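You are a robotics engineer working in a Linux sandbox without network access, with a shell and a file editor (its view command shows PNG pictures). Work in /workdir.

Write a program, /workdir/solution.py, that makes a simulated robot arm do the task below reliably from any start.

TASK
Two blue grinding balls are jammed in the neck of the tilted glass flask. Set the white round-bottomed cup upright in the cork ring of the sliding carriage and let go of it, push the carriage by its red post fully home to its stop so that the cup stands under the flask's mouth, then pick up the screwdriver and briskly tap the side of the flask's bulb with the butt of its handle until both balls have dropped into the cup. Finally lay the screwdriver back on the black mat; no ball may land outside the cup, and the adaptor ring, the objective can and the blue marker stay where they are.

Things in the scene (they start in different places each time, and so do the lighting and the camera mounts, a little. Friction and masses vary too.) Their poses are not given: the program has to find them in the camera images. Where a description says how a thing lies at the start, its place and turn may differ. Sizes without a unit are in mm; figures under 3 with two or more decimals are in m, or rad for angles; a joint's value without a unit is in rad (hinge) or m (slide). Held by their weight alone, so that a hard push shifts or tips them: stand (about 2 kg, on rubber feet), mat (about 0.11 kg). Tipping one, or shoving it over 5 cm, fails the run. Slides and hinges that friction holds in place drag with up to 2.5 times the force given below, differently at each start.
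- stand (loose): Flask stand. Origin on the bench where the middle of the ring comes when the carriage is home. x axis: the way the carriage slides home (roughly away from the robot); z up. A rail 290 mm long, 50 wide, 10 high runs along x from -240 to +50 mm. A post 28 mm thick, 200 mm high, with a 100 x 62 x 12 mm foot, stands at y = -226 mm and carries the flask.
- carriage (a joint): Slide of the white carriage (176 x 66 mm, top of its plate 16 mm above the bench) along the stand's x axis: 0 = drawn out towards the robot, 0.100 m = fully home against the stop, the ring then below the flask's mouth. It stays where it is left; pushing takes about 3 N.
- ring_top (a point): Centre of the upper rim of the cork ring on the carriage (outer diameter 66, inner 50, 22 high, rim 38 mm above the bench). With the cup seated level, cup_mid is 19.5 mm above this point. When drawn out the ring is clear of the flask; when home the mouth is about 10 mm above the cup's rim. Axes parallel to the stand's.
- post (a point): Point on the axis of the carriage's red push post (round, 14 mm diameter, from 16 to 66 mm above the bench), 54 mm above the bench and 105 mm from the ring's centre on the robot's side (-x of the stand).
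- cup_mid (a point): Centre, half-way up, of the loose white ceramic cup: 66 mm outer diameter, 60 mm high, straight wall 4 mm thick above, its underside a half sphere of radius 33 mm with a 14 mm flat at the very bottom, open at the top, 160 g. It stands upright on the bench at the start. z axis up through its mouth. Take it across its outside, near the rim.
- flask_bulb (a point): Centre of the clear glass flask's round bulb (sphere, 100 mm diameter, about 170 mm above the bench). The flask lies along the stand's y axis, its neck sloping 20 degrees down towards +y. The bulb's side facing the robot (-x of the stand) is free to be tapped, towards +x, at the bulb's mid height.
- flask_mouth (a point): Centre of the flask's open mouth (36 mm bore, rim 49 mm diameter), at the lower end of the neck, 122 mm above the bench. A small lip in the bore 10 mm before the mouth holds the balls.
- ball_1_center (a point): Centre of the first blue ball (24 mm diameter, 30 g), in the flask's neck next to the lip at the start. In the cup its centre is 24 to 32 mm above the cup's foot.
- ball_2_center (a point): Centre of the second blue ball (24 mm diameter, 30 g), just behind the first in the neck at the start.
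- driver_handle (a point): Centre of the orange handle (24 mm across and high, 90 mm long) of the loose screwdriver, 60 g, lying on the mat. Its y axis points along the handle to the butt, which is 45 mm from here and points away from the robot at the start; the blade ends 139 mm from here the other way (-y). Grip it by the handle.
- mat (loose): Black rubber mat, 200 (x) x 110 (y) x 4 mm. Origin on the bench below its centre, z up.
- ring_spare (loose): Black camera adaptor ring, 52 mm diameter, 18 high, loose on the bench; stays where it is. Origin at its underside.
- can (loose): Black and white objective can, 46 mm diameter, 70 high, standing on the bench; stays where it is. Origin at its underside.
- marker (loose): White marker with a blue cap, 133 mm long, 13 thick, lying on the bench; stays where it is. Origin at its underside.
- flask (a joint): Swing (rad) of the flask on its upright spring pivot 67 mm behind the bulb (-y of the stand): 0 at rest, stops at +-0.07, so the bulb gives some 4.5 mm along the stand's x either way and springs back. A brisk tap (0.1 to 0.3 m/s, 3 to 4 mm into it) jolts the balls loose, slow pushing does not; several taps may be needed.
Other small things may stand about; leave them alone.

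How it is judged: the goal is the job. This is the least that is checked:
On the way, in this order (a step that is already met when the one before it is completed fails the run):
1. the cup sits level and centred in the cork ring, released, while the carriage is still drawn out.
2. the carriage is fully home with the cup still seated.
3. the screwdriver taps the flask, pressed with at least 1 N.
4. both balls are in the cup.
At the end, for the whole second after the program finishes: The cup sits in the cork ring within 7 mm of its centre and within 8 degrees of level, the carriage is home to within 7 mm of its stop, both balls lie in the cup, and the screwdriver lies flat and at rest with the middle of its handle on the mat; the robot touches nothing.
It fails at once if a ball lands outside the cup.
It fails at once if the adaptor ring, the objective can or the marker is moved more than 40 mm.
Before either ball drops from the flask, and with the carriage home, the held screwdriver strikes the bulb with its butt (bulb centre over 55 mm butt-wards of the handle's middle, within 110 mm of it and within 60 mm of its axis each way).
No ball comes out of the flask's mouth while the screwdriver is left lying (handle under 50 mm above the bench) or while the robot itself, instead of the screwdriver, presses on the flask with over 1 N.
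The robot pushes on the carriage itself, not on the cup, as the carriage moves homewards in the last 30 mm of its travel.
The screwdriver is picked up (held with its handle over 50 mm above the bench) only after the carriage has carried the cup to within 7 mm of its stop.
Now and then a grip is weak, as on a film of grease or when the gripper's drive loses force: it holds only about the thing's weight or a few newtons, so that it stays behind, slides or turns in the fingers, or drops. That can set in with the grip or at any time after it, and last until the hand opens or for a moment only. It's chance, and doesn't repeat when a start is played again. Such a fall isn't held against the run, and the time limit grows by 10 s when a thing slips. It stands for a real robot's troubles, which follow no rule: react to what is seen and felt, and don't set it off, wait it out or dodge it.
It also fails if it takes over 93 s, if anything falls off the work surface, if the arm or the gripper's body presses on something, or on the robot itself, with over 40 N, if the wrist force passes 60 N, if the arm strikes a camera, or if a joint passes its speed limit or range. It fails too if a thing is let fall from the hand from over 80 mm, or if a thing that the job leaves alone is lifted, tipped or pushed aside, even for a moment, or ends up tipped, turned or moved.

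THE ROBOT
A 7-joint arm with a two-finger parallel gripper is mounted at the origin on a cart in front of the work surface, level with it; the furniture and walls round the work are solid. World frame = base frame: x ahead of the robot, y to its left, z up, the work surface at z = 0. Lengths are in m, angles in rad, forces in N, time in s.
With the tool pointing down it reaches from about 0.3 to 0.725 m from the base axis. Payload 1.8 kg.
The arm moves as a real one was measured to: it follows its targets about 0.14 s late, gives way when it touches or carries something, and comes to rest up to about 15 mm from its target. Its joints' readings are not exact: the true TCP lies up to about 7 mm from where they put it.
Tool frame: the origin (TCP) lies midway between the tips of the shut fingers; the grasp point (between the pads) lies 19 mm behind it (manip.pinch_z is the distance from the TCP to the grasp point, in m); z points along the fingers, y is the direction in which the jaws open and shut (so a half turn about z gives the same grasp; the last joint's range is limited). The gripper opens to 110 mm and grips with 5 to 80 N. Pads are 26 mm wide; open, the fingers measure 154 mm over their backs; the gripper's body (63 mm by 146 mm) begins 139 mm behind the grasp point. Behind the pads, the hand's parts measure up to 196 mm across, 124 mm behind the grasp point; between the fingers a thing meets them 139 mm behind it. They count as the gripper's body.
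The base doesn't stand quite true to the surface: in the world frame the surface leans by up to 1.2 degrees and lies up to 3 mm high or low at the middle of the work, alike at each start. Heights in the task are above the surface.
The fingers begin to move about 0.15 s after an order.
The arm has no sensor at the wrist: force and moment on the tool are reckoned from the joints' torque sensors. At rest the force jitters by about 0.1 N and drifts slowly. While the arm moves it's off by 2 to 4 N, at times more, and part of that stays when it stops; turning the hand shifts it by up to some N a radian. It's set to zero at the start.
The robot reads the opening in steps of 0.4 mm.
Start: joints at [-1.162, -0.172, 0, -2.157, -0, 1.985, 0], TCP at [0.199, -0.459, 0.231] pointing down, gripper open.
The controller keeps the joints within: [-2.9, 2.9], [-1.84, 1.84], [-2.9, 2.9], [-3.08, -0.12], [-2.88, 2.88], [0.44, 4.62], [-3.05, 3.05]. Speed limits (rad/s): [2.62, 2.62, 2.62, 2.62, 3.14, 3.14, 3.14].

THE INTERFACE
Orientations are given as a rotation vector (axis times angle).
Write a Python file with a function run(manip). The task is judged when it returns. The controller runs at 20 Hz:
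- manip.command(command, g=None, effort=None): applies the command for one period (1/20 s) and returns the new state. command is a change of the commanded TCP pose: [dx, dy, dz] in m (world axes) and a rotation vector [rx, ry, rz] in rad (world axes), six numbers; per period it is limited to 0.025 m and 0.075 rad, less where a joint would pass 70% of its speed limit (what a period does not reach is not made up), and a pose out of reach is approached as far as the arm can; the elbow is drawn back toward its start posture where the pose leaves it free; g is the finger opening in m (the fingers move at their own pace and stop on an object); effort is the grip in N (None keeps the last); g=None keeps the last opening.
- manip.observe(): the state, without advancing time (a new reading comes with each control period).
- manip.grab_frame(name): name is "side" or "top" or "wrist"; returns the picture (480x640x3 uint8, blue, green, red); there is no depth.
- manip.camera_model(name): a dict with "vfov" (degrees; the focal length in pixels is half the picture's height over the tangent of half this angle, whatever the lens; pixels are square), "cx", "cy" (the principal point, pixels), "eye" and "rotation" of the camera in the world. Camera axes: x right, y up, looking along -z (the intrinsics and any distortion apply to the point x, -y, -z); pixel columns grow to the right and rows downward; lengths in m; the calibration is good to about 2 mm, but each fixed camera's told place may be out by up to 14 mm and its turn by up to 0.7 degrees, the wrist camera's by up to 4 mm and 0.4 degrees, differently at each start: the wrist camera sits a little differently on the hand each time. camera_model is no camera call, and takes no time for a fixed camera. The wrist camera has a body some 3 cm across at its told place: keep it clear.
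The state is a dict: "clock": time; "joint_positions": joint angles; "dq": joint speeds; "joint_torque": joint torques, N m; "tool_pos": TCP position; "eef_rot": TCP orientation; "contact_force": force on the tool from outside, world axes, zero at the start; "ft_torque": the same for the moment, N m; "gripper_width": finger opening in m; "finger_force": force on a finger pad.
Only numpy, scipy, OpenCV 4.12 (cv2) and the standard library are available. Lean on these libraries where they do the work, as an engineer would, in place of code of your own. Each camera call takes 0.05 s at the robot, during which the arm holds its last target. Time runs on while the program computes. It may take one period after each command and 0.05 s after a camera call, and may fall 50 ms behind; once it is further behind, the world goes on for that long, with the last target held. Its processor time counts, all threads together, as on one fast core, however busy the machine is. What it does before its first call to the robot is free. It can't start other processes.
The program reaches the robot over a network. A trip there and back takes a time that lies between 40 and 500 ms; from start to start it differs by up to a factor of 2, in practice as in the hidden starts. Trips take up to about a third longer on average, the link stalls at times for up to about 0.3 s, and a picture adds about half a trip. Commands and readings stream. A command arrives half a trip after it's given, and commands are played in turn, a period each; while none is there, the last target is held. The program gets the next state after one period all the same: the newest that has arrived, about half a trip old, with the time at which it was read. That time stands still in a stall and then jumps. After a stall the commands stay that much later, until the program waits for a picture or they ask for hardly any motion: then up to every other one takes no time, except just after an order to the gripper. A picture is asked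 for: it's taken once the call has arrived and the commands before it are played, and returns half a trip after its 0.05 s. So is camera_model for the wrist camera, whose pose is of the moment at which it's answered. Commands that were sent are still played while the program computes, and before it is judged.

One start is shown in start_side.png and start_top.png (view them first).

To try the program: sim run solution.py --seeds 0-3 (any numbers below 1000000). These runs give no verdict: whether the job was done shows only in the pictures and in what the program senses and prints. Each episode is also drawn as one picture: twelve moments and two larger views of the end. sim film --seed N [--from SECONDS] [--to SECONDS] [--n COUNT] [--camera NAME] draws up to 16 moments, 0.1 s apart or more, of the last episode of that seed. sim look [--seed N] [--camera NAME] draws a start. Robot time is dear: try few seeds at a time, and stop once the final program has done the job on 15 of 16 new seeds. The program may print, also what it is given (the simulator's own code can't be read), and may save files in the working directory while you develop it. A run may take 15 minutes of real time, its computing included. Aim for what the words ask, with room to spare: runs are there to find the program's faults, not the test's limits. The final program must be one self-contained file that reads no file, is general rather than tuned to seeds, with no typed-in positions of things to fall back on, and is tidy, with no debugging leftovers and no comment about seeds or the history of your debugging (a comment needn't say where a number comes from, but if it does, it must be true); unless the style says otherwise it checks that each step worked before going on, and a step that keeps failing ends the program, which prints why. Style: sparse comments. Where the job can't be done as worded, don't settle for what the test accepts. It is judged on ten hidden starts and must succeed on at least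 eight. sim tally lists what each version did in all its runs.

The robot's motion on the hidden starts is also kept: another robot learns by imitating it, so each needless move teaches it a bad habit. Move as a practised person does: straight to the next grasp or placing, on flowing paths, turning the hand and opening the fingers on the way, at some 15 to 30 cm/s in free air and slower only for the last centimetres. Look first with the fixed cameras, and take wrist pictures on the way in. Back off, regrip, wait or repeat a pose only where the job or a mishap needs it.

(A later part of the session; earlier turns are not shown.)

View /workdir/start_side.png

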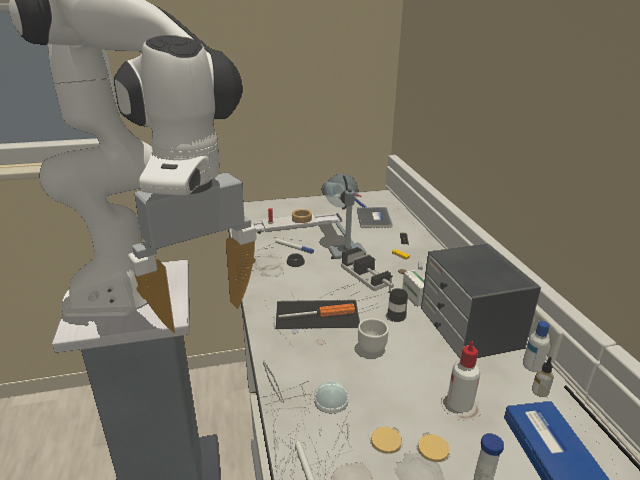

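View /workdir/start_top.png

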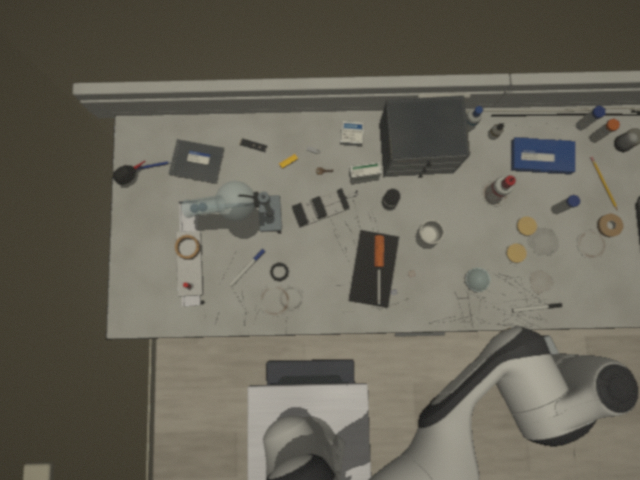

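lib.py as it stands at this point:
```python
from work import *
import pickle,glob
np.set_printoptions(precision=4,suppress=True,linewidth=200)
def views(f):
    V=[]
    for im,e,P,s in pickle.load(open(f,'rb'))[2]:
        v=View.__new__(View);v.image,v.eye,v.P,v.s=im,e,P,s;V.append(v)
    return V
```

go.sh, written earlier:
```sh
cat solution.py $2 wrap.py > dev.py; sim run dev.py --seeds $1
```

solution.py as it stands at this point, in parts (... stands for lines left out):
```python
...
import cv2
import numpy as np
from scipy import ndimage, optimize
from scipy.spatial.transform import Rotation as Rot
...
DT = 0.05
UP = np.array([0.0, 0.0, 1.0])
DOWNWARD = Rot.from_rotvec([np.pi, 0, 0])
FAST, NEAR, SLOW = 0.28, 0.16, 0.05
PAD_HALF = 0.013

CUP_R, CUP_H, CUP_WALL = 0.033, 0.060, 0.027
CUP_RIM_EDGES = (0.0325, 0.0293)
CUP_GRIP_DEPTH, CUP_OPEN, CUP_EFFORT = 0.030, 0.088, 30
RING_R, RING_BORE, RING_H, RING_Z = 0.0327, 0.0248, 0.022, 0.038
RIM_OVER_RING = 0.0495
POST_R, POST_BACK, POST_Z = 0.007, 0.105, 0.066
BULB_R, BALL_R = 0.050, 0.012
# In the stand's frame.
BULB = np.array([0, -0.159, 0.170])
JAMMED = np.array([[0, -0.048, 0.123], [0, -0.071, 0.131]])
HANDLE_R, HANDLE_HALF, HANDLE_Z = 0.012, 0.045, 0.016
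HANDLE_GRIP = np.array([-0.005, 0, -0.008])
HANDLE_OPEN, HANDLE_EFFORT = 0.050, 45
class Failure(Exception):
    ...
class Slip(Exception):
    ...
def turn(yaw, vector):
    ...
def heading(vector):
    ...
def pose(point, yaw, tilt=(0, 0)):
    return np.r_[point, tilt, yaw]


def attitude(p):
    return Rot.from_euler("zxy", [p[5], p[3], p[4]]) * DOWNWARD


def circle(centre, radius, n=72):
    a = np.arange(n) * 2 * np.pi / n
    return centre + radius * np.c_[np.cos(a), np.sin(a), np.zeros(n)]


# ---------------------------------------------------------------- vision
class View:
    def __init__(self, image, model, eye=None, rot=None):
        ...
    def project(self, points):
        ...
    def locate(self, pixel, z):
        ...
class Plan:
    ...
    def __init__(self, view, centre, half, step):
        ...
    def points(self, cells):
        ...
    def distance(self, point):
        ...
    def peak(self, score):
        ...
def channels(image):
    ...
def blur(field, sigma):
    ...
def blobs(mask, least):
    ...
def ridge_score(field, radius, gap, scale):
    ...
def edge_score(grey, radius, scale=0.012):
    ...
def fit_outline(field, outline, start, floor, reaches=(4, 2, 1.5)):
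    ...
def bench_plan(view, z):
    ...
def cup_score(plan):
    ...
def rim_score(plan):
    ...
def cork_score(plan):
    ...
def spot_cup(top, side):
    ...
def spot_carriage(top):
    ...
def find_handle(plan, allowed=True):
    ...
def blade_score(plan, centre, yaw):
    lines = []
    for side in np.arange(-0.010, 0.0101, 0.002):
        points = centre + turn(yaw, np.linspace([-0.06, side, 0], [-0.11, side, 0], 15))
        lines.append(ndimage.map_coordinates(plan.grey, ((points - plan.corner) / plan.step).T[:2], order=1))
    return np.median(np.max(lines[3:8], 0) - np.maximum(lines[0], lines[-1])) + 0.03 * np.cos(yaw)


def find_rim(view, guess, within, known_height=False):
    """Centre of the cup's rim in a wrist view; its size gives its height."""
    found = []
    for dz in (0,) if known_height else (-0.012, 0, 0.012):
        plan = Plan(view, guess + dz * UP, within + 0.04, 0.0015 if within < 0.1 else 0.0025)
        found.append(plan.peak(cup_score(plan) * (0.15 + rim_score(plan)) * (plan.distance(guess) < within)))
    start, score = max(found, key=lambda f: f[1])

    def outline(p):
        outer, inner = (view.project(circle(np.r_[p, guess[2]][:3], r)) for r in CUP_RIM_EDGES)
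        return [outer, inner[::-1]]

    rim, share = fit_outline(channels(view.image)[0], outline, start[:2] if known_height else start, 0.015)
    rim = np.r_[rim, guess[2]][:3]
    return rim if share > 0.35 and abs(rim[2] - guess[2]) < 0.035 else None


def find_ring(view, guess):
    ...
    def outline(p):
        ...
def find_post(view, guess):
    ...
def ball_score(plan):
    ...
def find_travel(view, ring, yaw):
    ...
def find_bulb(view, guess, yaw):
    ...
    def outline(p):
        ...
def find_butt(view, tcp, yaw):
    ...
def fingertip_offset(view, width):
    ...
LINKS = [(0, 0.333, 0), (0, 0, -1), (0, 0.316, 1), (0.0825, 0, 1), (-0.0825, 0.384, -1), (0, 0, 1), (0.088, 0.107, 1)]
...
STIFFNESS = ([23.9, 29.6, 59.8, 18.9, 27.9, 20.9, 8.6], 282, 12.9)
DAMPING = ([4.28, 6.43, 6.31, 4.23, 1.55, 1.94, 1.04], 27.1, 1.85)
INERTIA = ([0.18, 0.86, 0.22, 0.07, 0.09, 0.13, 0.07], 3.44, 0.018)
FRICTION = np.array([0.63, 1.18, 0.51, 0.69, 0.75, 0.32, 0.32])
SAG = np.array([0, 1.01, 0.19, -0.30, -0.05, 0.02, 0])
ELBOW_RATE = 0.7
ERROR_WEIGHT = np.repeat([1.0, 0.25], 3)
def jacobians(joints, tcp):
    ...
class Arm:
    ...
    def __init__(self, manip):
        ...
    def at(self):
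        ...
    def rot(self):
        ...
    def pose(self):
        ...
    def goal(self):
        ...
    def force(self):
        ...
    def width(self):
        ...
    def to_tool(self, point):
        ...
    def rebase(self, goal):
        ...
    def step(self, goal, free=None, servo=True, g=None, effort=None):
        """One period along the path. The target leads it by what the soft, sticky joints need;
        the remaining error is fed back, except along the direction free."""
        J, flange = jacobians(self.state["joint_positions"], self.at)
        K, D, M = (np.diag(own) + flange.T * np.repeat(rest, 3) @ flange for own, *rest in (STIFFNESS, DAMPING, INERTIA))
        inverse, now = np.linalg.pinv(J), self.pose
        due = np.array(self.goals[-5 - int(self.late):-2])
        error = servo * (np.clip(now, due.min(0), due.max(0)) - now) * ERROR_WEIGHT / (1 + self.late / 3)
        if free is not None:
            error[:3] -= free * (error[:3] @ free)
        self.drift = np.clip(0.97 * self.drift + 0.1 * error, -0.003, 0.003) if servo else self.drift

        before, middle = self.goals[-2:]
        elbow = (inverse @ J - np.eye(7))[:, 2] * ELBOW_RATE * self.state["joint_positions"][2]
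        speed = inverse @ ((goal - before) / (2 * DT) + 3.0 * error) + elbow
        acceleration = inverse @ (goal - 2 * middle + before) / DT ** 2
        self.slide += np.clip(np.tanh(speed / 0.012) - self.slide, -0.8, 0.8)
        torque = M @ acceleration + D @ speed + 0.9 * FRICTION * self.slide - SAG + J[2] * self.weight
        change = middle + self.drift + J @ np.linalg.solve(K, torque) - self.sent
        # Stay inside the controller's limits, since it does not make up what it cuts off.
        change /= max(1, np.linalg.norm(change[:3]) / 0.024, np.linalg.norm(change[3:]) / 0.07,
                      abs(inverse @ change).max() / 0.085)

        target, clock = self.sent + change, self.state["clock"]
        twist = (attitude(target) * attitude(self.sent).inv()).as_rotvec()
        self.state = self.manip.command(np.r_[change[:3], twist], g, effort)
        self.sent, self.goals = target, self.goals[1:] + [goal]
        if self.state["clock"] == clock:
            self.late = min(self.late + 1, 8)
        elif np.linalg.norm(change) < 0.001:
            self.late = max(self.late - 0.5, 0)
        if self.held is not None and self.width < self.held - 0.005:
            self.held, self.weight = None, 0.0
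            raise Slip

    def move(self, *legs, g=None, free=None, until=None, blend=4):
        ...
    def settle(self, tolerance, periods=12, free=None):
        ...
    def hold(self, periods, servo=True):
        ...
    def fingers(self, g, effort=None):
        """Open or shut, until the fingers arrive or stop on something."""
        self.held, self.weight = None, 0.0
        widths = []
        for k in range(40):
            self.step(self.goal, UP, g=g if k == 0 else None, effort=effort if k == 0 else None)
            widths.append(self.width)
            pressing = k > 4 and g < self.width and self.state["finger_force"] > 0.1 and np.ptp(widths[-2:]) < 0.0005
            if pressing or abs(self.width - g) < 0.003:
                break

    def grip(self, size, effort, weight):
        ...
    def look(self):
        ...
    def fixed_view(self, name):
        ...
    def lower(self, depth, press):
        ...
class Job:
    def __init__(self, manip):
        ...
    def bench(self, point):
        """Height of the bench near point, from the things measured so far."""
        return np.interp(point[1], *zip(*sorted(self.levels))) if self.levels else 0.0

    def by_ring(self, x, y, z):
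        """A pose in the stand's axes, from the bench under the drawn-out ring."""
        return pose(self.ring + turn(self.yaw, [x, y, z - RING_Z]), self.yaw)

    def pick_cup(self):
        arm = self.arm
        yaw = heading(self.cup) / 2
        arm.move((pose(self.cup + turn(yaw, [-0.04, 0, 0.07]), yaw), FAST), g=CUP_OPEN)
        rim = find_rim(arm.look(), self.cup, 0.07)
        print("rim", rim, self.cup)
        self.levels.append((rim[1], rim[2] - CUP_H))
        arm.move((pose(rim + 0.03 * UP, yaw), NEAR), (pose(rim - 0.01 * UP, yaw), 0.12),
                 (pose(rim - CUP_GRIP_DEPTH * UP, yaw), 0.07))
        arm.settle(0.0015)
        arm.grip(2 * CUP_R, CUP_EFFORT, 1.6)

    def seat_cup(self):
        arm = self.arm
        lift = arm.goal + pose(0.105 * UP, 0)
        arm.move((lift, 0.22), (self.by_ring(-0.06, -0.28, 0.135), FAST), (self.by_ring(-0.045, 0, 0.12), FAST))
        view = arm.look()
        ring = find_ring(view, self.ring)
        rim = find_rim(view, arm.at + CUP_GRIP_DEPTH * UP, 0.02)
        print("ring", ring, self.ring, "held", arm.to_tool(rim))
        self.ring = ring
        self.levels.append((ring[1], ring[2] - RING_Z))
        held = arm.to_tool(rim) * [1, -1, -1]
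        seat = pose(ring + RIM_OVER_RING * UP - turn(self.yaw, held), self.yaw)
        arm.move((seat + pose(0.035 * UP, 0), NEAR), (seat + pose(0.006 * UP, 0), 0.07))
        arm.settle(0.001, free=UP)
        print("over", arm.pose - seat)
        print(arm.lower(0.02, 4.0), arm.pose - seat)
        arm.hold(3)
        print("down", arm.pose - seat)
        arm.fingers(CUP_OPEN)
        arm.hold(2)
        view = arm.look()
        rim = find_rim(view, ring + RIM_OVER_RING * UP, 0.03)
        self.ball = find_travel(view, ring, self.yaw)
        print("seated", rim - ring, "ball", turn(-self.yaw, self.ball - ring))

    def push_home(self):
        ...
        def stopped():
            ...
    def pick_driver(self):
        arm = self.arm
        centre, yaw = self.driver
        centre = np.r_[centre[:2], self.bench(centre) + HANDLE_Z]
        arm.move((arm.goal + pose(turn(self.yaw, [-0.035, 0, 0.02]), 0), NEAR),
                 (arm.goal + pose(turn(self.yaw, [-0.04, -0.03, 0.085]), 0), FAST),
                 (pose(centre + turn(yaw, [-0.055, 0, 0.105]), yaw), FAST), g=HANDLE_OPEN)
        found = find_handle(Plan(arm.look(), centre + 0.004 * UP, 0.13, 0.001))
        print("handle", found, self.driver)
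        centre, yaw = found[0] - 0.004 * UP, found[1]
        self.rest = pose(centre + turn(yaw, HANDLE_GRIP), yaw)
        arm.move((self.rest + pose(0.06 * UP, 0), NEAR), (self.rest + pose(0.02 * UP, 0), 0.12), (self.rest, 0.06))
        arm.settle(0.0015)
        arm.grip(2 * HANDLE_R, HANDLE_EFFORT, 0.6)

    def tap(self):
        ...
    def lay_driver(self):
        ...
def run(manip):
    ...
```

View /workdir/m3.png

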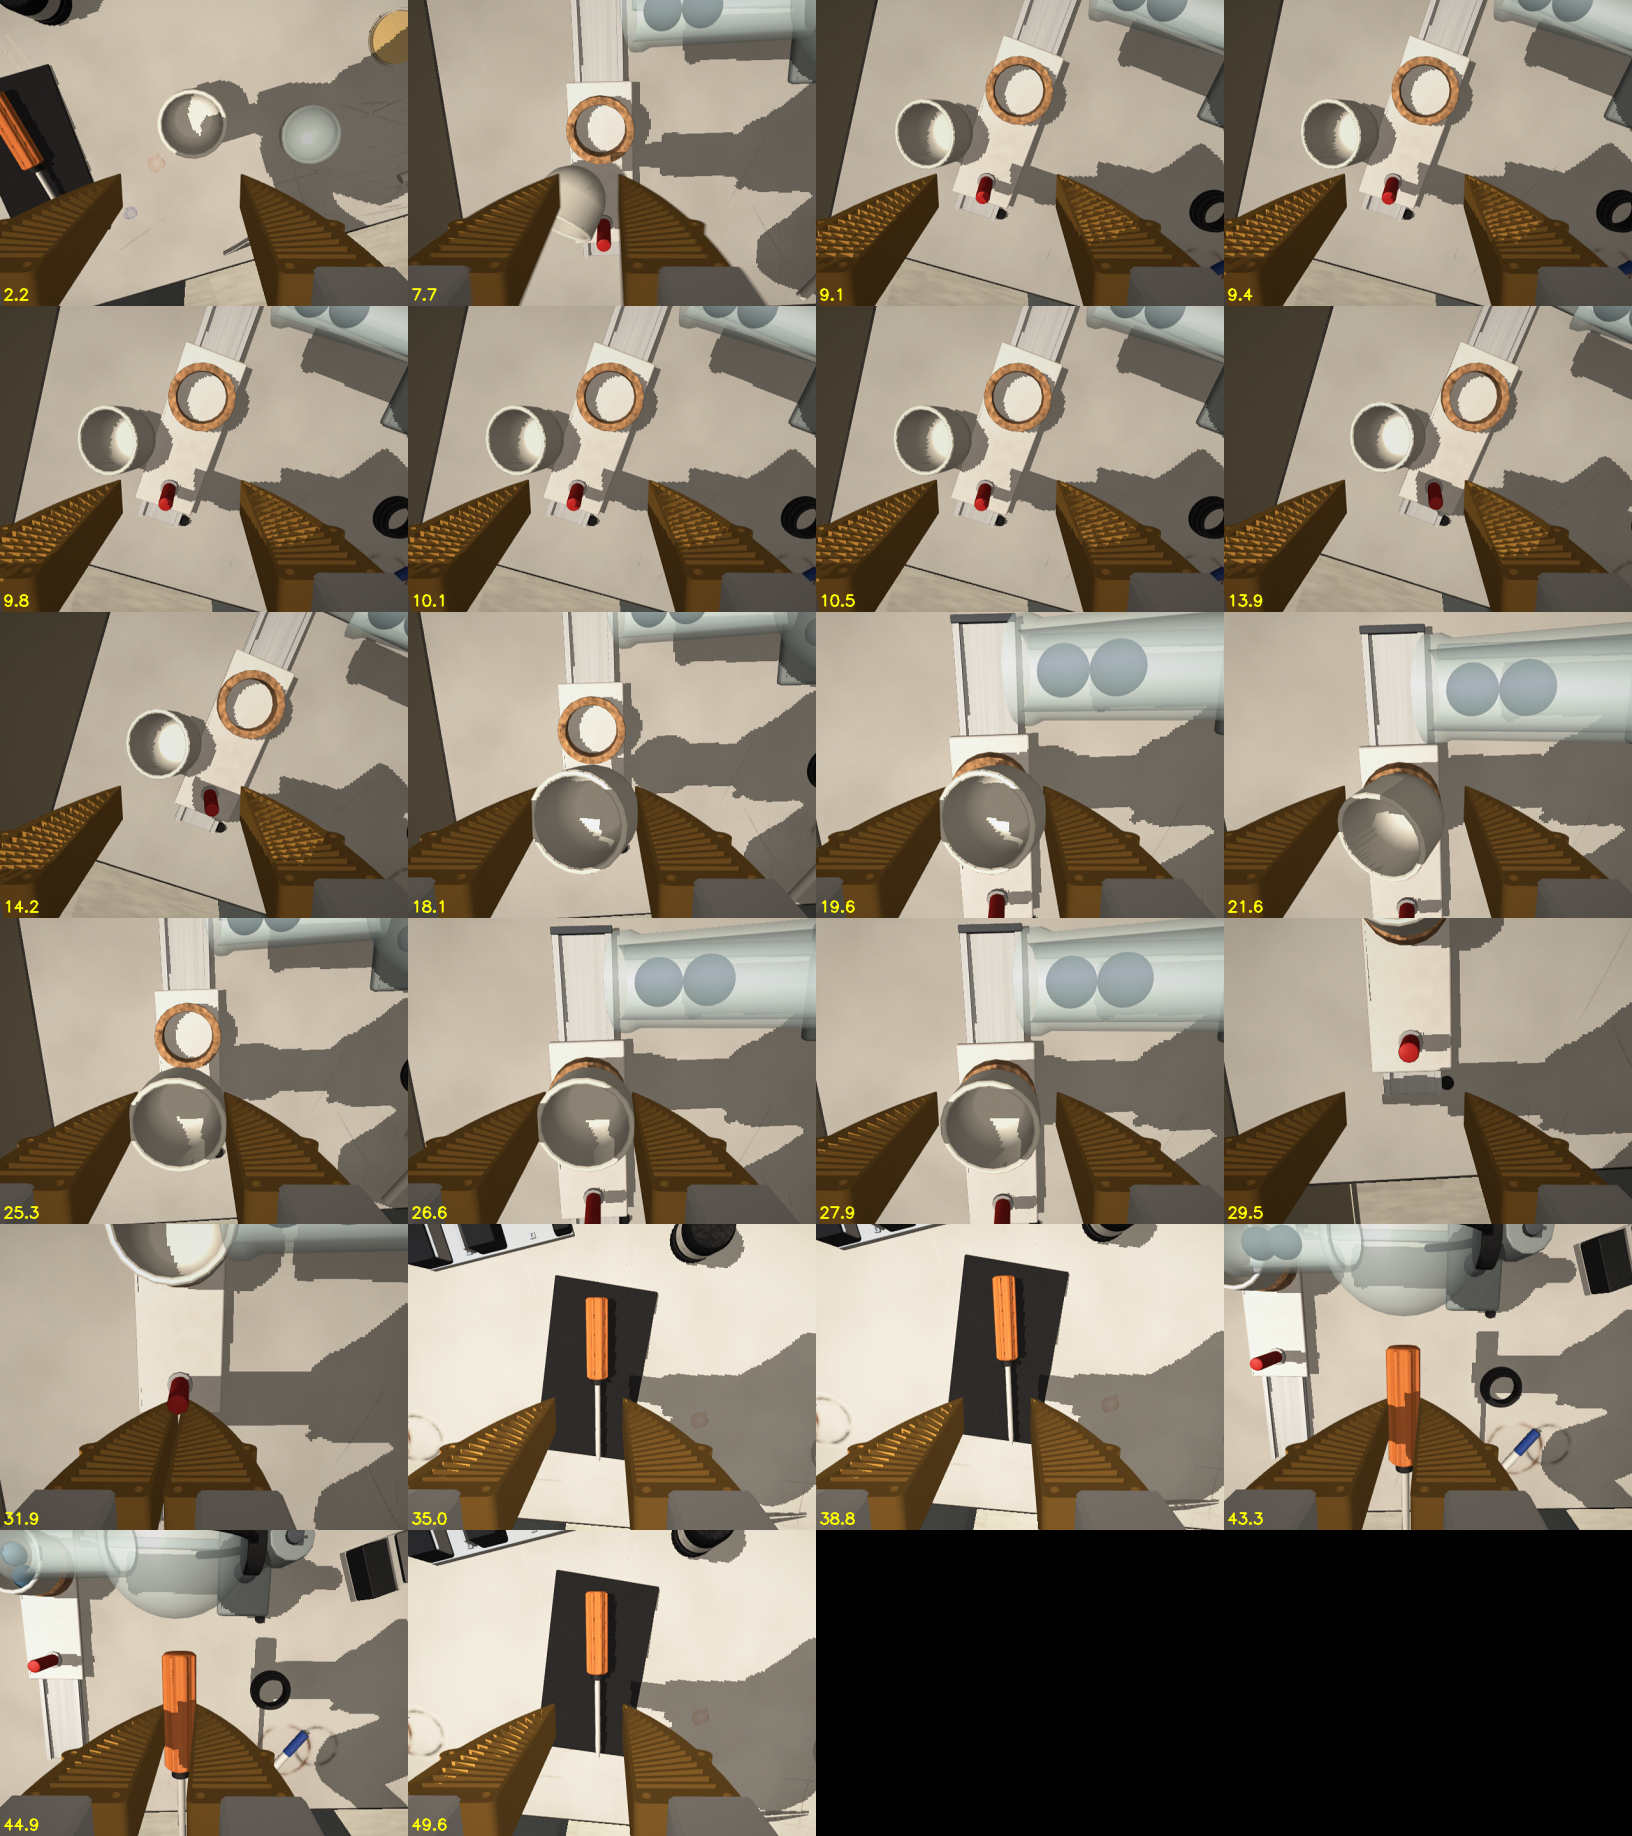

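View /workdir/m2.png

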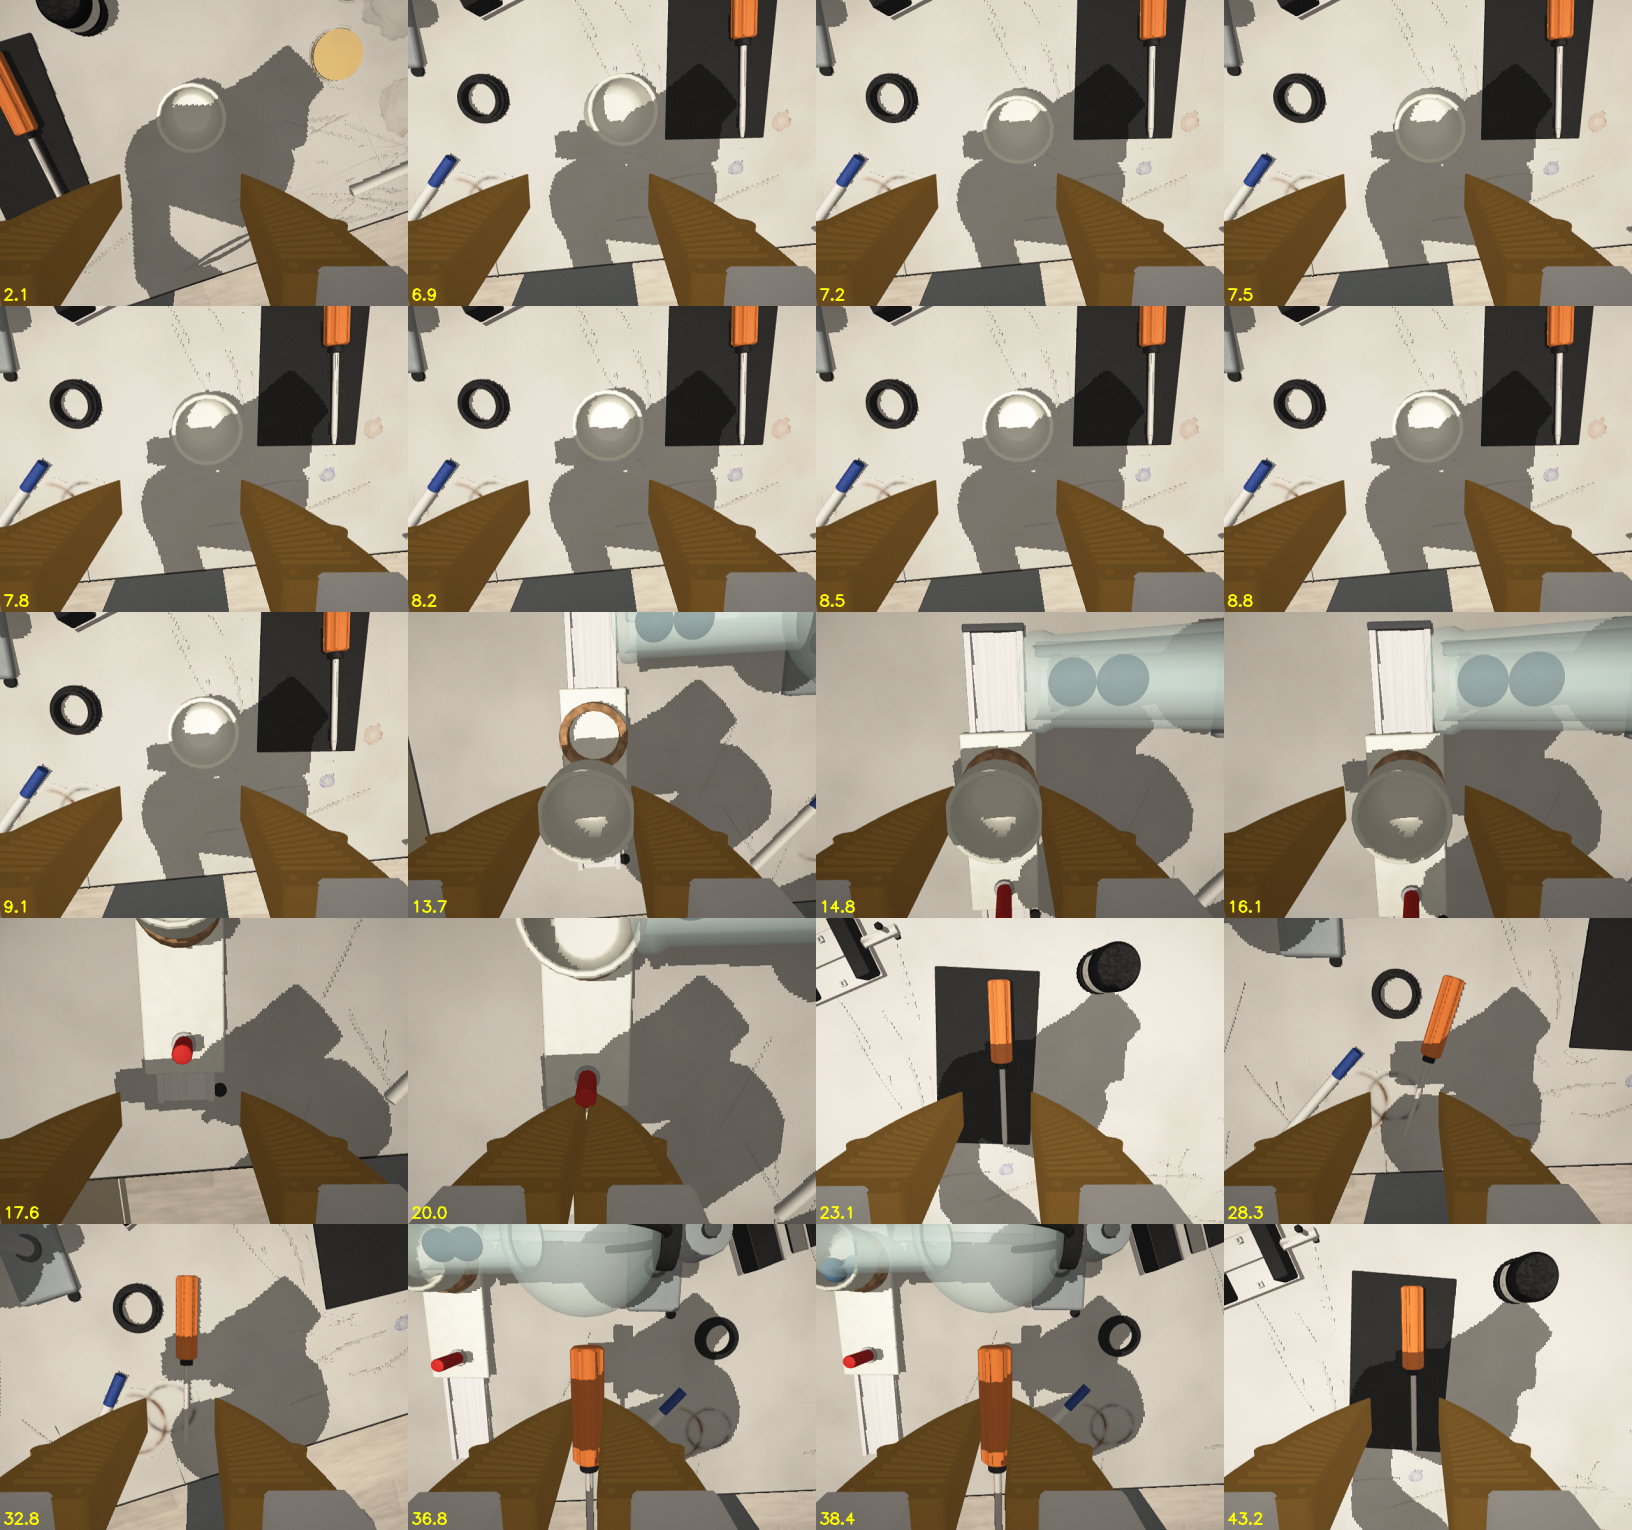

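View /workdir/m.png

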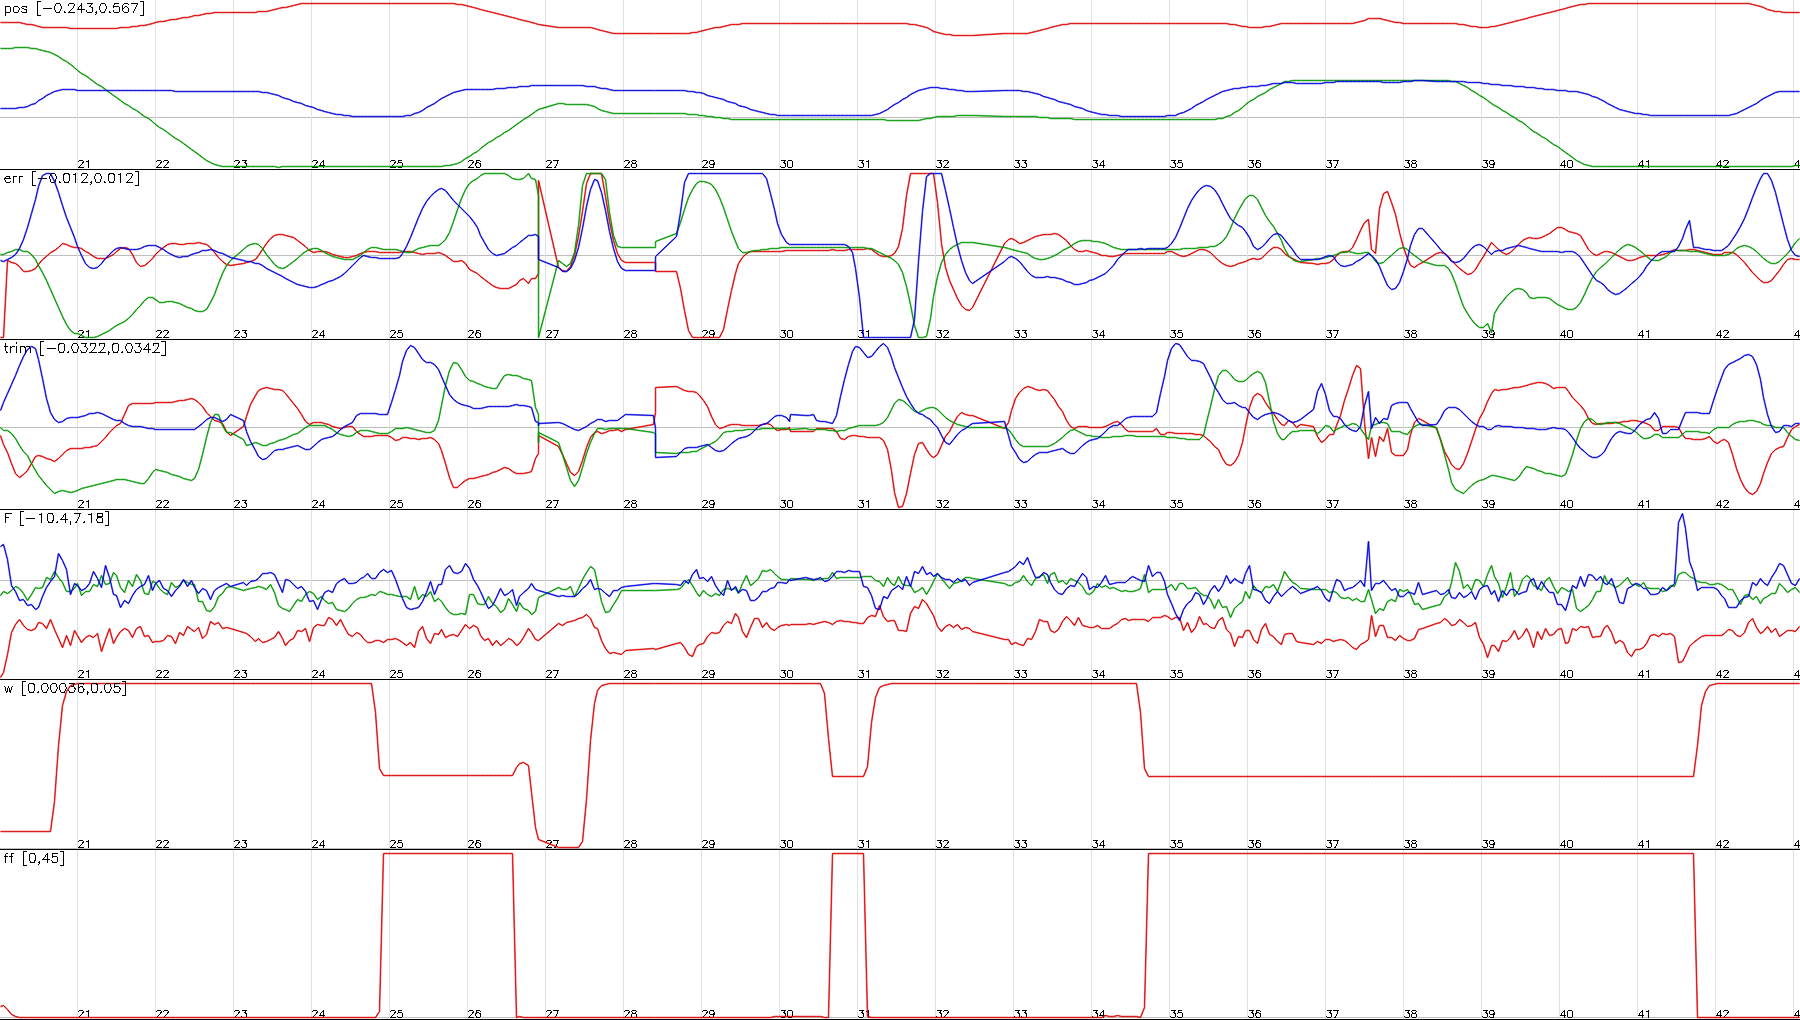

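```bash
cd /workdir; cat > ed.py <<'E'
s=open('work.py').read()
def rep(a,b):
    global s
    assert a in s,a
    s=s.replace(a,b)
def between(a,b,new):
    global s
    i=s.index(a);j=s.index(b,i);s=s[:i]+new+s[j:]
def save(): open('work.py','w').write(s)
E
python3 - <<'E'
from ed import *
between("        widths = []","    def look(",'''        start = self.width
        self.step(self.goal, UP, g=g, effort=effort)
        for _ in range(30):
            before, clock = self.width, self.state["clock"]
            self.step(self.goal, UP)
            still = self.state["clock"] > clock + DT / 2 and abs(self.width - before) < 0.0005
            if (still and self.width < start - 0.003) or abs(self.width - g) < 0.003:
                break

    def grip(self, widths, effort, weight):
        self.fingers(0.0, effort)
        if not widths[0] < self.width < widths[1]:
            raise Slip
        self.held, self.weight = widths[0], weight

''')
rep("self.width < self.held - 0.005","self.width < self.held")
rep("2 * CUP_R, CUP_EFFORT","CUP_WIDTHS, CUP_EFFORT");rep("2 * HANDLE_R, HANDLE_EFFORT","HANDLE_WIDTHS, HANDLE_EFFORT")
rep("grasp, size, effort","grasp, widths, effort");rep("arm.grip(size,","arm.grip(widths,")
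rep("CUP_GRIP_DEPTH, CUP_OPEN, CUP_EFFORT = 0.030, 0.088, 30","CUP_GRIP_DEPTH, CUP_OPEN, CUP_WIDTHS, CUP_EFFORT = 0.030, 0.088, (0.058, 0.080), 30")
rep("HANDLE_OPEN, HANDLE_EFFORT, LIGHT_EFFORT = 0.050, 45, 6","HANDLE_OPEN, HANDLE_WIDTHS, HANDLE_EFFORT, LIGHT_EFFORT = 0.050, (0.016, 0.030), 45, 6")
rep("HANDLE_R, HANDLE_Z, MAT_H, DRIVER_WEIGHT = 0.012,","HANDLE_R, HANDLE_Z, MAT_H, DRIVER_WEIGHT = 0.0117,")
rep("= 0.023, 0.0037, 10","= 0.022, 0.0035, 10")
rep("                self.travel -= left\n","")
between("def find_rim","def find_cup_axis",'''def spot_rim(view, guess, within, heights):
    """The ray towards the cup's rim, scaled to unit height."""
    plans = (Plan(view, guess + dz * UP, within + 0.04, 0.002) for dz in heights)
    found = (p.peak(cup_score(p) * (0.15 + rim_score(p)) * (p.distance(guess) < within)) for p in plans)
    ray = max(found, key=lambda f: f[1])[0] - view.eye
    return ray / ray[2]


def find_rim(view, guess, within):
    """Centre of the upright cup's rim in a wrist view; its apparent size gives its height."""
    ray = spot_rim(view, guess, within, (-0.012, 0, 0.012))
    start = view.eye + ray * (guess - view.eye)[2]
    basis = np.array([[1, 0, 0], [0, 1, 0], ray])
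    across = np.linspace(-0.004, 0.004, 9)
    best, score = match_rim(view, lambda p: (start + p @ basis, np.eye(3)), grid(across, across, 5 * across))
    return start + best @ basis if score > 0.9 else None


def tilted(tilts):
    return Rot.from_rotvec(np.insert(tilts, 2, 0, axis=-1)).as_matrix()


def find_leaning_cup(view, guess, within):
    """Rim centre and axis of a cup that has come to rest on its round bottom."""
    ray = spot_rim(view, guess, within, (-0.03, -0.012, 0, 0.012, 0.027))
    start = view.eye + ray * (guess - view.eye)[2]
    basis = np.array([[1, 0, 0], [0, 1, 0], ray])
    across, tilts = np.linspace(-0.006, 0.006, 7), np.linspace(-0.8, 0.8, 9)
    best, score = match_rim(view, lambda p: (start + p[:, :3] @ basis, tilted(p[:, 3:])),
                            grid(across, across, 4 * across, tilts, tilts))
    if score < 0.6:
        return None
    rim, axis, sight = start + best[:3] @ basis, tilted(best[3:])[:, 2], ray / np.linalg.norm(ray)
    grey = channels(view.image)[0]

    def bottom_edge(axis):
        out = sight * (axis @ sight) - axis
        a = np.linspace(-1.2, 1.2, 30)
        spokes = np.c_[np.cos(a), np.sin(a)] @ [out, np.cross(sight, out)] / np.linalg.norm(out)
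        radii = np.linspace(CUP_R - 0.003, CUP_R + 0.003, 9)[:, None, None]
        pixels = view.project(rim - CUP_WALL_H * axis + radii * spokes).astype(np.float32)
        return np.tanh(np.ptp(cv2.remap(grey, pixels, None, cv2.INTER_LINEAR), axis=0) / 0.1).mean()

    # The rim looks the same leaning either way about the line of sight; the bottom's outline decides.
    return rim, max((axis, 2 * sight * (axis @ sight) - axis), key=lambda a: bottom_edge(a) + 0.5 * a[2])


''')
rep("frames = Rot.from_rotvec(np.insert(tilts, 2, 0, axis=-1)).as_matrix()","frames = tilted(tilts)")
between("    def sight_cup","    def view_pose",'''    def see_cup(self, within):
        view = self.arm.look()
        rim = find_rim(view, self.cup, within)
        return find_leaning_cup(view, self.cup, within) if rim is None else (rim, UP)

    def sight_cup(self, fallen):
        """Bring the wrist camera over the cup; returns its rim's centre and its axis once it is still."""
        for _ in range(4):
            self.go_over(self.view_pose(self.cup, heading(self.cup) / 2, 0.04), g=CUP_OPEN)
            found = self.see_cup(0.16 if fallen else 0.07)
            for _ in range(6 if fallen else 0):
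                self.arm.hold(5)
                last, found = found, self.see_cup(0.16)
                if not (last or found) or (last and found and np.linalg.norm((found[0] - last[0])[:2]) < 0.002):
                    break
            if found and np.linalg.norm((found[0] - self.cup)[:2]) < 0.07:
                return found
            rim = found[0] if found else spot_cup(self.survey(), self.arm.fixed_view("side"))
            if rim is None:
                break
            self.cup = self.on_bench(rim, CUP_H)
        raise Failure("the cup is not to be found standing on the bench")

''')
between("    def pick_cup","        grasp = next(filter(self.clear, grasps)",'''    def pick_cup(self, fallen):
        rim, axis = self.sight_cup(fallen)
        print("cup", rim, axis)  # DBG
        self.levels.setdefault("cup", (rim[1], rim[2] - CUP_H))
        grasps = (pose(rim - CUP_GRIP_DEPTH * axis, self.arm.goal[5] + a, share * tilt_of(axis))
                  for share in (1, 0.5, 0) for a in (0, 0.5, -0.5, 1, -1, 1.5, -1.5))
''')
rep('''def circle(''','''def tilt_of(axis):
    """The hand's tilt that follows an axis, as far as the fingers stay off the bench."""
    tilt = np.arcsin([-axis[1], axis[0]])
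    return tilt / max(1, np.linalg.norm(tilt) / 0.45)


def circle(''')
between("                    tilt = np.clip([-np.arcsin","                self.place_cup()","                    self.regrip_cup(axis)\n")
rep('''    def seat_pose(''','''    def regrip_cup(self, axis):
        """Take the cup that sits askew in the ring, between the open fingers."""
        middle = self.ring + (RIM_OVER_RING - CUP_GRIP_DEPTH) * UP
        grasps = (pose(middle, self.yaw, share * tilt_of(axis)) for share in (1, 0.7, 0.4))
        self.arm.move((next(filter(self.clear, grasps), pose(middle, self.yaw)), SLOW))
        self.arm.settle(0.002)
        self.arm.grip(CUP_WIDTHS, CUP_EFFORT, CUP_WEIGHT)

    def seat_pose(''')
between("    def place_cup","        view = arm.look()\n        self.ring = refine_ring",'''    def carry_cup(self):
        arm = self.arm
        self.go_over(self.stand(-self.travel - 0.045, 0, 0.125))
        view = arm.look()
        ring = find_ring(view, self.ring)
        if ring is None:
            # A cup that has only just dropped may hide it.
            arm.hold(6)
            raise Failure("the wrist camera does not see the cork ring")
        self.ring, self.levels["ring"] = ring, (ring[1], ring[2] - RING_Z)
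        seat = self.seat_pose(view)
        arm.move((shift(seat, 0.035 * UP), NEAR), (shift(seat, 0.009 * UP), 0.09))

    def place_cup(self):
        arm = self.arm
''')
rep("                    self.pick_cup(fallen=attempt > 0)\n","                    self.pick_cup(fallen=attempt > 0)\n                    self.carry_cup()\n")
rep("        self.arm.grip(CUP_WIDTHS, CUP_EFFORT, CUP_WEIGHT)\n","        self.arm.grip(CUP_WIDTHS, CUP_EFFORT, CUP_WEIGHT)\n        self.arm.move((shift(self.arm.goal, 0.01 * UP), 0.05), (pose(middle + 0.01 * UP, self.yaw), SLOW))\n")
rep('"""Take the cup that sits askew in the ring, between the open fingers."""','"""Take the cup that sits askew between the open fingers, and hold it level just over the ring."""')
rep("arm.lower(0.025, 3.5)","arm.lower(0.018, 3.5)")
rep("score > 0.3 else None","score > 0.45 else None")
save()
E
python3 - <<'E'
from lib import *
import time
V=views('d/inj2.pkl')
for i in (4,5,6,9,10,11):
    t=time.time();print(find_leaning_cup(V[i],np.array([.48,.42,.07]),.16),time.time()-t)
V=views('d/inj0.pkl')
for i in (4,5,9): print(find_leaning_cup(V[i],np.array([.47,-.1,.06]),.16))
E
cat > injB.py <<'E'
_tap=Job.tap;_take=Job.take
def tap(self):
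    r=_tap(self);arm=self.arm
    if not r: return r
    view=arm.look();bulb=find_bulb(view,self.stand(*BULB)[:3],self.yaw);butt=find_butt(view,arm.at,self.yaw)
    touch=pose(bulb-BULB_R*self.along-(butt-arm.at),self.yaw)
    arm.move((shift(touch,-.003*self.along),.05));arm.hold(8);f0=arm.force;o=[]
    def u():
        o.append([1e3*(arm.at-touch[:3])@self.along,(f0-arm.force)@self.along]);return o[-1][1]>6
    arm.move((shift(touch,.012*self.along),.005),until=u);print(np.round(np.array(o)[::3].T,1))
    arm.move((shift(touch,-.02*self.along),.05))
    return r
def take(self,grasp,w,e,wt):
    if wt<1:
        self.arm.move((shift(grasp,.05*UP),.15),(shift(grasp,.006*UP),.07));self.arm.hold(3);print('MAT',self.arm.lower(.025,3),self.arm.at-grasp[:3])
    _take(self,grasp,w,e,wt)
Job.tap=tap;Job.take=take
E
sh go.sh 5-6 injB.py
```

```text
  rim score 0.75
(array([0.5269, 0.3771, 0.0497]), array([-0.0201,  0.291 ,  0.9565])) 0.54001784324646
  rim score 1.24
(array([0.4556, 0.4479, 0.0667]), array([0.0091, 0.316 , 0.9487])) 0.42829394340515137
  rim score 1.2
(array([0.4573, 0.4475, 0.0703]), array([-0.0052,  0.3162,  0.9487])) 0.44008874893188477
  rim score 0.52
None 0.3878359794616699
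  rim score 1.28
(array([0.4582, 0.4456, 0.0679]), array([-0.0019,  0.3225,  0.9466])) 0.39141392707824707
  rim score 1.29
(array([0.4569, 0.4483, 0.0726]), array([0.0006, 0.3219, 0.9468])) 0.4107222557067871
  rim score 1.45
(array([ 0.4786, -0.1124,  0.0593]), array([0.0799, 0.0248, 0.9965]))
  rim score 1.41
(array([ 0.4617, -0.0996,  0.0599]), array([ 0.1397, -0.0136,  0.9901]))
  rim score 1.47
(array([ 0.4705, -0.1001,  0.0617]), array([ 0.0421, -0.0053,  0.9991]))
seed 5: ran (38.27 s, 0.12 s of it while the program computed)
  peaks (forces smoothed over 0.04 s; joint_speed as a share of its limit): {'wrist_N': 10.85, 'joint_speed': 0.38}
  printed:
      rim score 1.36
    cup [ 0.5459 -0.4567  0.056 ] [0. 0. 1.]
      rim score 1.31
      held [ 0.001  -0.0005  0.0316]
      ring offset [-0.001   0.0015] 0.94
      rim score 1.31
      held [ 0.0009 -0.0006  0.0313]
    seat [0.5162 0.3256 0.0454] [ 0.0006 -0.0003  0.0013 -0.0012 -0.0021 -0.0022]
      ring offset [-0.0001  0.0005] 0.94
      rim score 1.27
    axis [-0.0008 -0.0531  0.9986] 2.20572105528568
      ball score 0.26
      rim score 0.51
    travel 0.086 left -0.0014 [-0.     -0.0476  0.123 ] axis [-0.0251 -0.1027  0.9944]
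    MAT True [ 0.001   0.0001 -0.0021]
    blue 0.044 1647 1023
    butt [ 0.0509 -0.0005 -0.0082]
    bulb share 0.7833333333333333 [-0.0018 -0.0003  0.    ]
    gap 0.022 depth 0.0029
    blue 0.044 0 2245
    bulb share 0.75 [-0.0019 -0.0001  0.    ]
    [[-3.8 -3.7 -3.2 -2.  -1.2 -0.8 -0.4 -0.2  0.4  0.9  1.1  1.4  1.9  2.5  2.9  3.3  3.6  3.8  4.1  4.3  4.4  4.4  4.4]
     [-0.   0.1 -0.  -0.   0.2  0.1  0.5  0.7  0.9  1.4  1.6  2.1  2.9  3.3  3.4  3.5  3.5  3.5  3.8  4.2  4.3  4.7  5.1]]
    laid [0.0007 0.0018 0.    ]
    done
    id 2781620
seed 6: ran (38.99 s, 0.07 s of it while the program computed)
  peaks (forces smoothed over 0.04 s; joint_speed as a share of its limit): {'wrist_N': 11.06, 'joint_speed': 0.35}
  printed:
      rim score 1.27
    cup [ 0.5494 -0.4322  0.0577] [0. 0. 1.]
      rim score 1.27
      held [ 0.0014 -0.0006  0.0334]
      ring offset [-0.0007  0.0006] 0.98
      rim score 1.29
      held [ 0.0013 -0.0006  0.0338]
    seat [0.5222 0.3254 0.0495] [ 0.0007 -0.0002  0.0014 -0.0014 -0.0021 -0.0017]
      ring offset [0.     0.0001] 0.92
      rim score 1.29
    axis [ 0.0056 -0.0512  0.9987] 1.915144206298525
      ball score 0.2
      rim score 0.62
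    travel 0.0985 left -0.0012 [ 0.     -0.0472  0.123 ] axis [-0.002  -0.0718  0.9974]
    MAT True [ 0.0013  0.0003 -0.0044]
    blue 0.062 2530 1771
    butt [ 0.0522 -0.0006 -0.0089]
    bulb share 1.0 [-0.0029 -0.0005  0.    ]
    gap 0.022 depth 0.0035
    blue 0.062 0 1918
    bulb share 0.9666666666666667 [-0.0015  0.001   0.    ]
    [[-3.5 -3.5 -3.2 -2.2 -1.2 -0.5 -0.2 -0.1  0.3  0.9  1.3  1.5  1.9  2.5  3.   3.4  3.7  3.9  4.1  4.4  4.4  4.4  4.4]
     [-0.1  0.   0.   0.1  0.4  0.5  0.7  0.4  0.7  1.5  1.6  1.9  2.1  2.6  2.8  3.   3.4  3.7  3.9  4.6  5.1  5.5  6. ]]
    laid [ 0.0011  0.002  -0.    ]
    done
    id 2823774
seed 5 drawn, picture: /workdir/pics/film_32_5.png
seed 6 drawn, picture: /workdir/pics/film_32_6.png
2 run
```

```bash
cd /workdir; python3 - <<'E'
from ed import *
rep("= 0.022, 0.0035, 10","= 0.0225, 0.003, 10")
rep("def match_rim(view, rims, trials):","def match_rim(view, rims, trials, stages=((1, 0.0011), (0.3, 0.0006))):")
rep("in ((1, 0.0011), (0.3, 0.0006)):","in stages:")
rep("np.linspace(-0.006, 0.006, 7), np.linspace(-0.8, 0.8, 9)","np.linspace(-0.0075, 0.0075, 7), np.linspace(-0.75, 0.75, 7)")
rep("grid(across, across, 4 * across, tilts, tilts))","grid(across, across, [-0.02, 0, 0.02], tilts, tilts),\n                            ((1, 0.0016), (0.45, 0.001), (0.18, 0.0006)))")
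rep("score < 0.6:","score < 0.85:")
save()
E
python3 - <<'E'
from lib import *
import time
V=views('d/inj2.pkl')
for i in range(4,12):
    t=time.time();print(find_leaning_cup(V[i],np.array([.48,.42,.07]),.16),time.time()-t)
E
cat injA.py > injC.py; cat >> injC.py <<'E'
PLAN={3049801:{'cup':50,'drv':78},3013649:{'cup':86},2781620:{'cup':14}}
_take=Job.take;_first=[True]
def take(self,grasp,w,e,wt):
    if wt<1 and _first[0] and self.arm.manip.id!=3049801:
        _first[0]=False
        if self.arm.manip.id==3013649: grasp=shift(grasp,turn(grasp[5],[.045,0,0]));e=5
        else: grasp=grasp+[0,0,.004,0,-.6,0]
    _take(self,grasp,w,e,wt)
Job.take=take
E
sh go.sh 3-5 injC.py | grep -v "^      "
```

```text
  rim score 0.81
None 0.22187495231628418
  rim score 1.23
(array([0.4565, 0.446 , 0.0647]), array([-0.0151,  0.3065,  0.9517])) 0.22439932823181152
  rim score 1.2
(array([0.4554, 0.4489, 0.0632]), array([0.0372, 0.2906, 0.9561])) 0.21667861938476562
  rim score 1.18
(array([0.4551, 0.4492, 0.0628]), array([0.0037, 0.2853, 0.9584])) 0.1918337345123291
  rim score 1.14
(array([0.4555, 0.4477, 0.0588]), array([0.013 , 0.2581, 0.966 ])) 0.19440627098083496
  rim score 1.17
(array([0.4551, 0.4492, 0.0625]), array([0.0086, 0.2827, 0.9592])) 0.1869497299194336
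  rim score 1.31
(array([0.4586, 0.4456, 0.07  ]), array([-0.0313,  0.3293,  0.9437])) 0.18857479095458984
  rim score 1.26
(array([0.4554, 0.4486, 0.0656]), array([0.0115, 0.269 , 0.9631])) 0.19971966743469238
seed 3: ran (49.87 s, 0.48 s of it while the program computed)
  peaks (forces smoothed over 0.04 s; joint_speed as a share of its limit): {'wrist_N': 12.57, 'joint_speed': 0.35}
  printed:
    cup [ 0.5296 -0.446   0.059 ] [0. 0. 1.]
    INJECT cup 6.4 [0.4815 0.0056 0.1272]
    the cup slipped from the fingers
    cup [0.4364 0.1453 0.0676] [0. 0. 1.]
    seat [0.4951 0.3386 0.0491] [ 0.0004 -0.0004 -0.0001 -0.0035 -0.0021 -0.0015]
    axis [-0.     -0.0521  0.9986] 2.0961526955804293
    travel 0.0912 left -0.0019 [-0.     -0.0469  0.123 ] axis [-0.039  -0.086   0.9955]
    blue 0.048 2558 1610
    butt [ 0.052  -0.0002 -0.0119]
    bulb share 0.95 [-0.0015 -0.0001  0.    ]
    INJECT drv 30.5 [0.4839 0.1741 0.1721]
    gap 0.0225 depth 0.0036
    blue 0.048 0 2090
    the screwdriver slipped from the fingers
    laid [-0.0045  0.0008  0.    ]
    laid [0.001 0.001 0.   ]
    done
    id 3049801
seed 4: ran (47.43 s, 0.05 s of it while the program computed)
  peaks (forces smoothed over 0.04 s; joint_speed as a share of its limit): {'wrist_N': 19.05, 'joint_speed': 0.29}
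  printed:
    cup [ 0.5071 -0.3936  0.0518] [0. 0. 1.]
    INJECT cup 8.8 [0.4989 0.3394 0.1224]
    seat [0.5527 0.3392 0.0447] [ 0.0033 -0.0009  0.0026 -0.001  -0.0137 -0.0051]
    axis [ 0.0817 -0.0815  0.9933] 5.856051996410959
    the cup does not sit level in the ring
    seat [0.5541 0.3384 0.0447] [ 0.0009  0.0009  0.0029  0.0049 -0.0004 -0.0004]
    axis [ 0.0266 -0.0168  0.9995] 1.5379972372583746
    travel 0.0771 left -0.0006 [-0.     -0.0469  0.123 ] axis [-0.0211 -0.0199  0.9996]
    blue 0.045 2336 1636
    butt False
    laid [-0.048  -0.0004 -0.    ]
    the screwdriver shifted in the fingers
    blue 0.045 2419 1665
    butt [ 0.053  -0.0003 -0.0075]
    bulb share 0.95 [-0.002   0.0007  0.    ]
    gap 0.0225 depth None
    blue 0.045 0 2282
    laid [ 0.0019  0.0011 -0.    ]
    done
    id 3013649
seed 5: ran (58.91 s, 0.12 s of it while the program computed)
  peaks (forces smoothed over 0.04 s; joint_speed as a share of its limit): {'wrist_N': 10.78, 'joint_speed': 0.69}
  printed:
    cup [ 0.5459 -0.4567  0.056 ] [0. 0. 1.]
    INJECT cup 4.85 [ 0.5456 -0.4572  0.0783]
    the cup slipped from the fingers
    cup [ 0.5416 -0.4026  0.0553] [0. 0. 1.]
    seat [0.5162 0.3257 0.0458] [ 0.0006 -0.0001  0.0013 -0.0013 -0.0016 -0.0025]
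    axis [-0.0116 -0.0426  0.999 ] 1.7164358132848856
    travel 0.086 left -0.0016 [ 0.     -0.0476  0.123 ] axis [-0.0333 -0.0954  0.9949]
    blue 0.038 1204 720
    butt [ 0.0508 -0.0023  0.0269]
    laid [-0.0062  0.0013  0.    ]
    the screwdriver shifted in the fingers
    blue 0.038 1087 693
    butt [ 0.0582 -0.0006  0.0026]
    bulb share 0.8333333333333334 [-0.0015 -0.0017  0.    ]
    gap 0.0225 depth -0.0048
    blue 0.038 218 229
    butt [ 0.0581 -0.0006  0.0024]
    bulb share 0.8166666666666667 [-0.0001  0.0013  0.    ]
    gap 0.0205 depth -0.0027
    blue 0.038 364 307
    butt [ 0.0581 -0.0006  0.0028]
    bulb share 0.7333333333333333 [-0.0001  0.0001  0.    ]
    gap 0.0185 depth -0.0003
    blue 0.038 576 448
    butt [ 0.0582 -0.0006  0.0026]
    bulb share 0.8 [0.     0.0001 0.    ]
    gap 0.0165 depth 0.0013
    blue 0.038 791 543
    butt [ 0.0581 -0.0006  0.0028]
    bulb share 0.8166666666666667 [0.0001 0.0002 0.    ]
    gap 0.0165 depth 0.0015
    blue 0.038 783 573
    butt [ 0.0581 -0.0005  0.0021]
    bulb share 0.8333333333333334 [-0.      0.0003  0.    ]
    gap 0.0165 depth 0.0015
    blue 0.038 743 580
    butt [ 0.0581 -0.0005  0.0022]
    bulb share 0.85 [-0.0001  0.0001  0.    ]
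    gap 0.0165 depth 0.0015
    blue 0.038 739 528
    butt [ 0.0581 -0.0005  0.0022]
    bulb share 0.8666666666666667 [0.     0.0001 0.    ]
    gap 0.0165 depth 0.0015
    blue 0.038 694 524
    butt [ 0.0581 -0.0005  0.0021]
    bulb share 0.8333333333333334 [-0. -0.  0.]
    gap 0.0165 depth 0.0015
    blue 0.038 0 1323
    laid [0.0007 0.002  0.    ]
    done
    id 2781620
seed 3 drawn, picture: /workdir/pics/film_35_3.png
seed 4 drawn, picture: /workdir/pics/film_35_4.png
seed 5 drawn, picture: /workdir/pics/film_35_5.png
3 run
```

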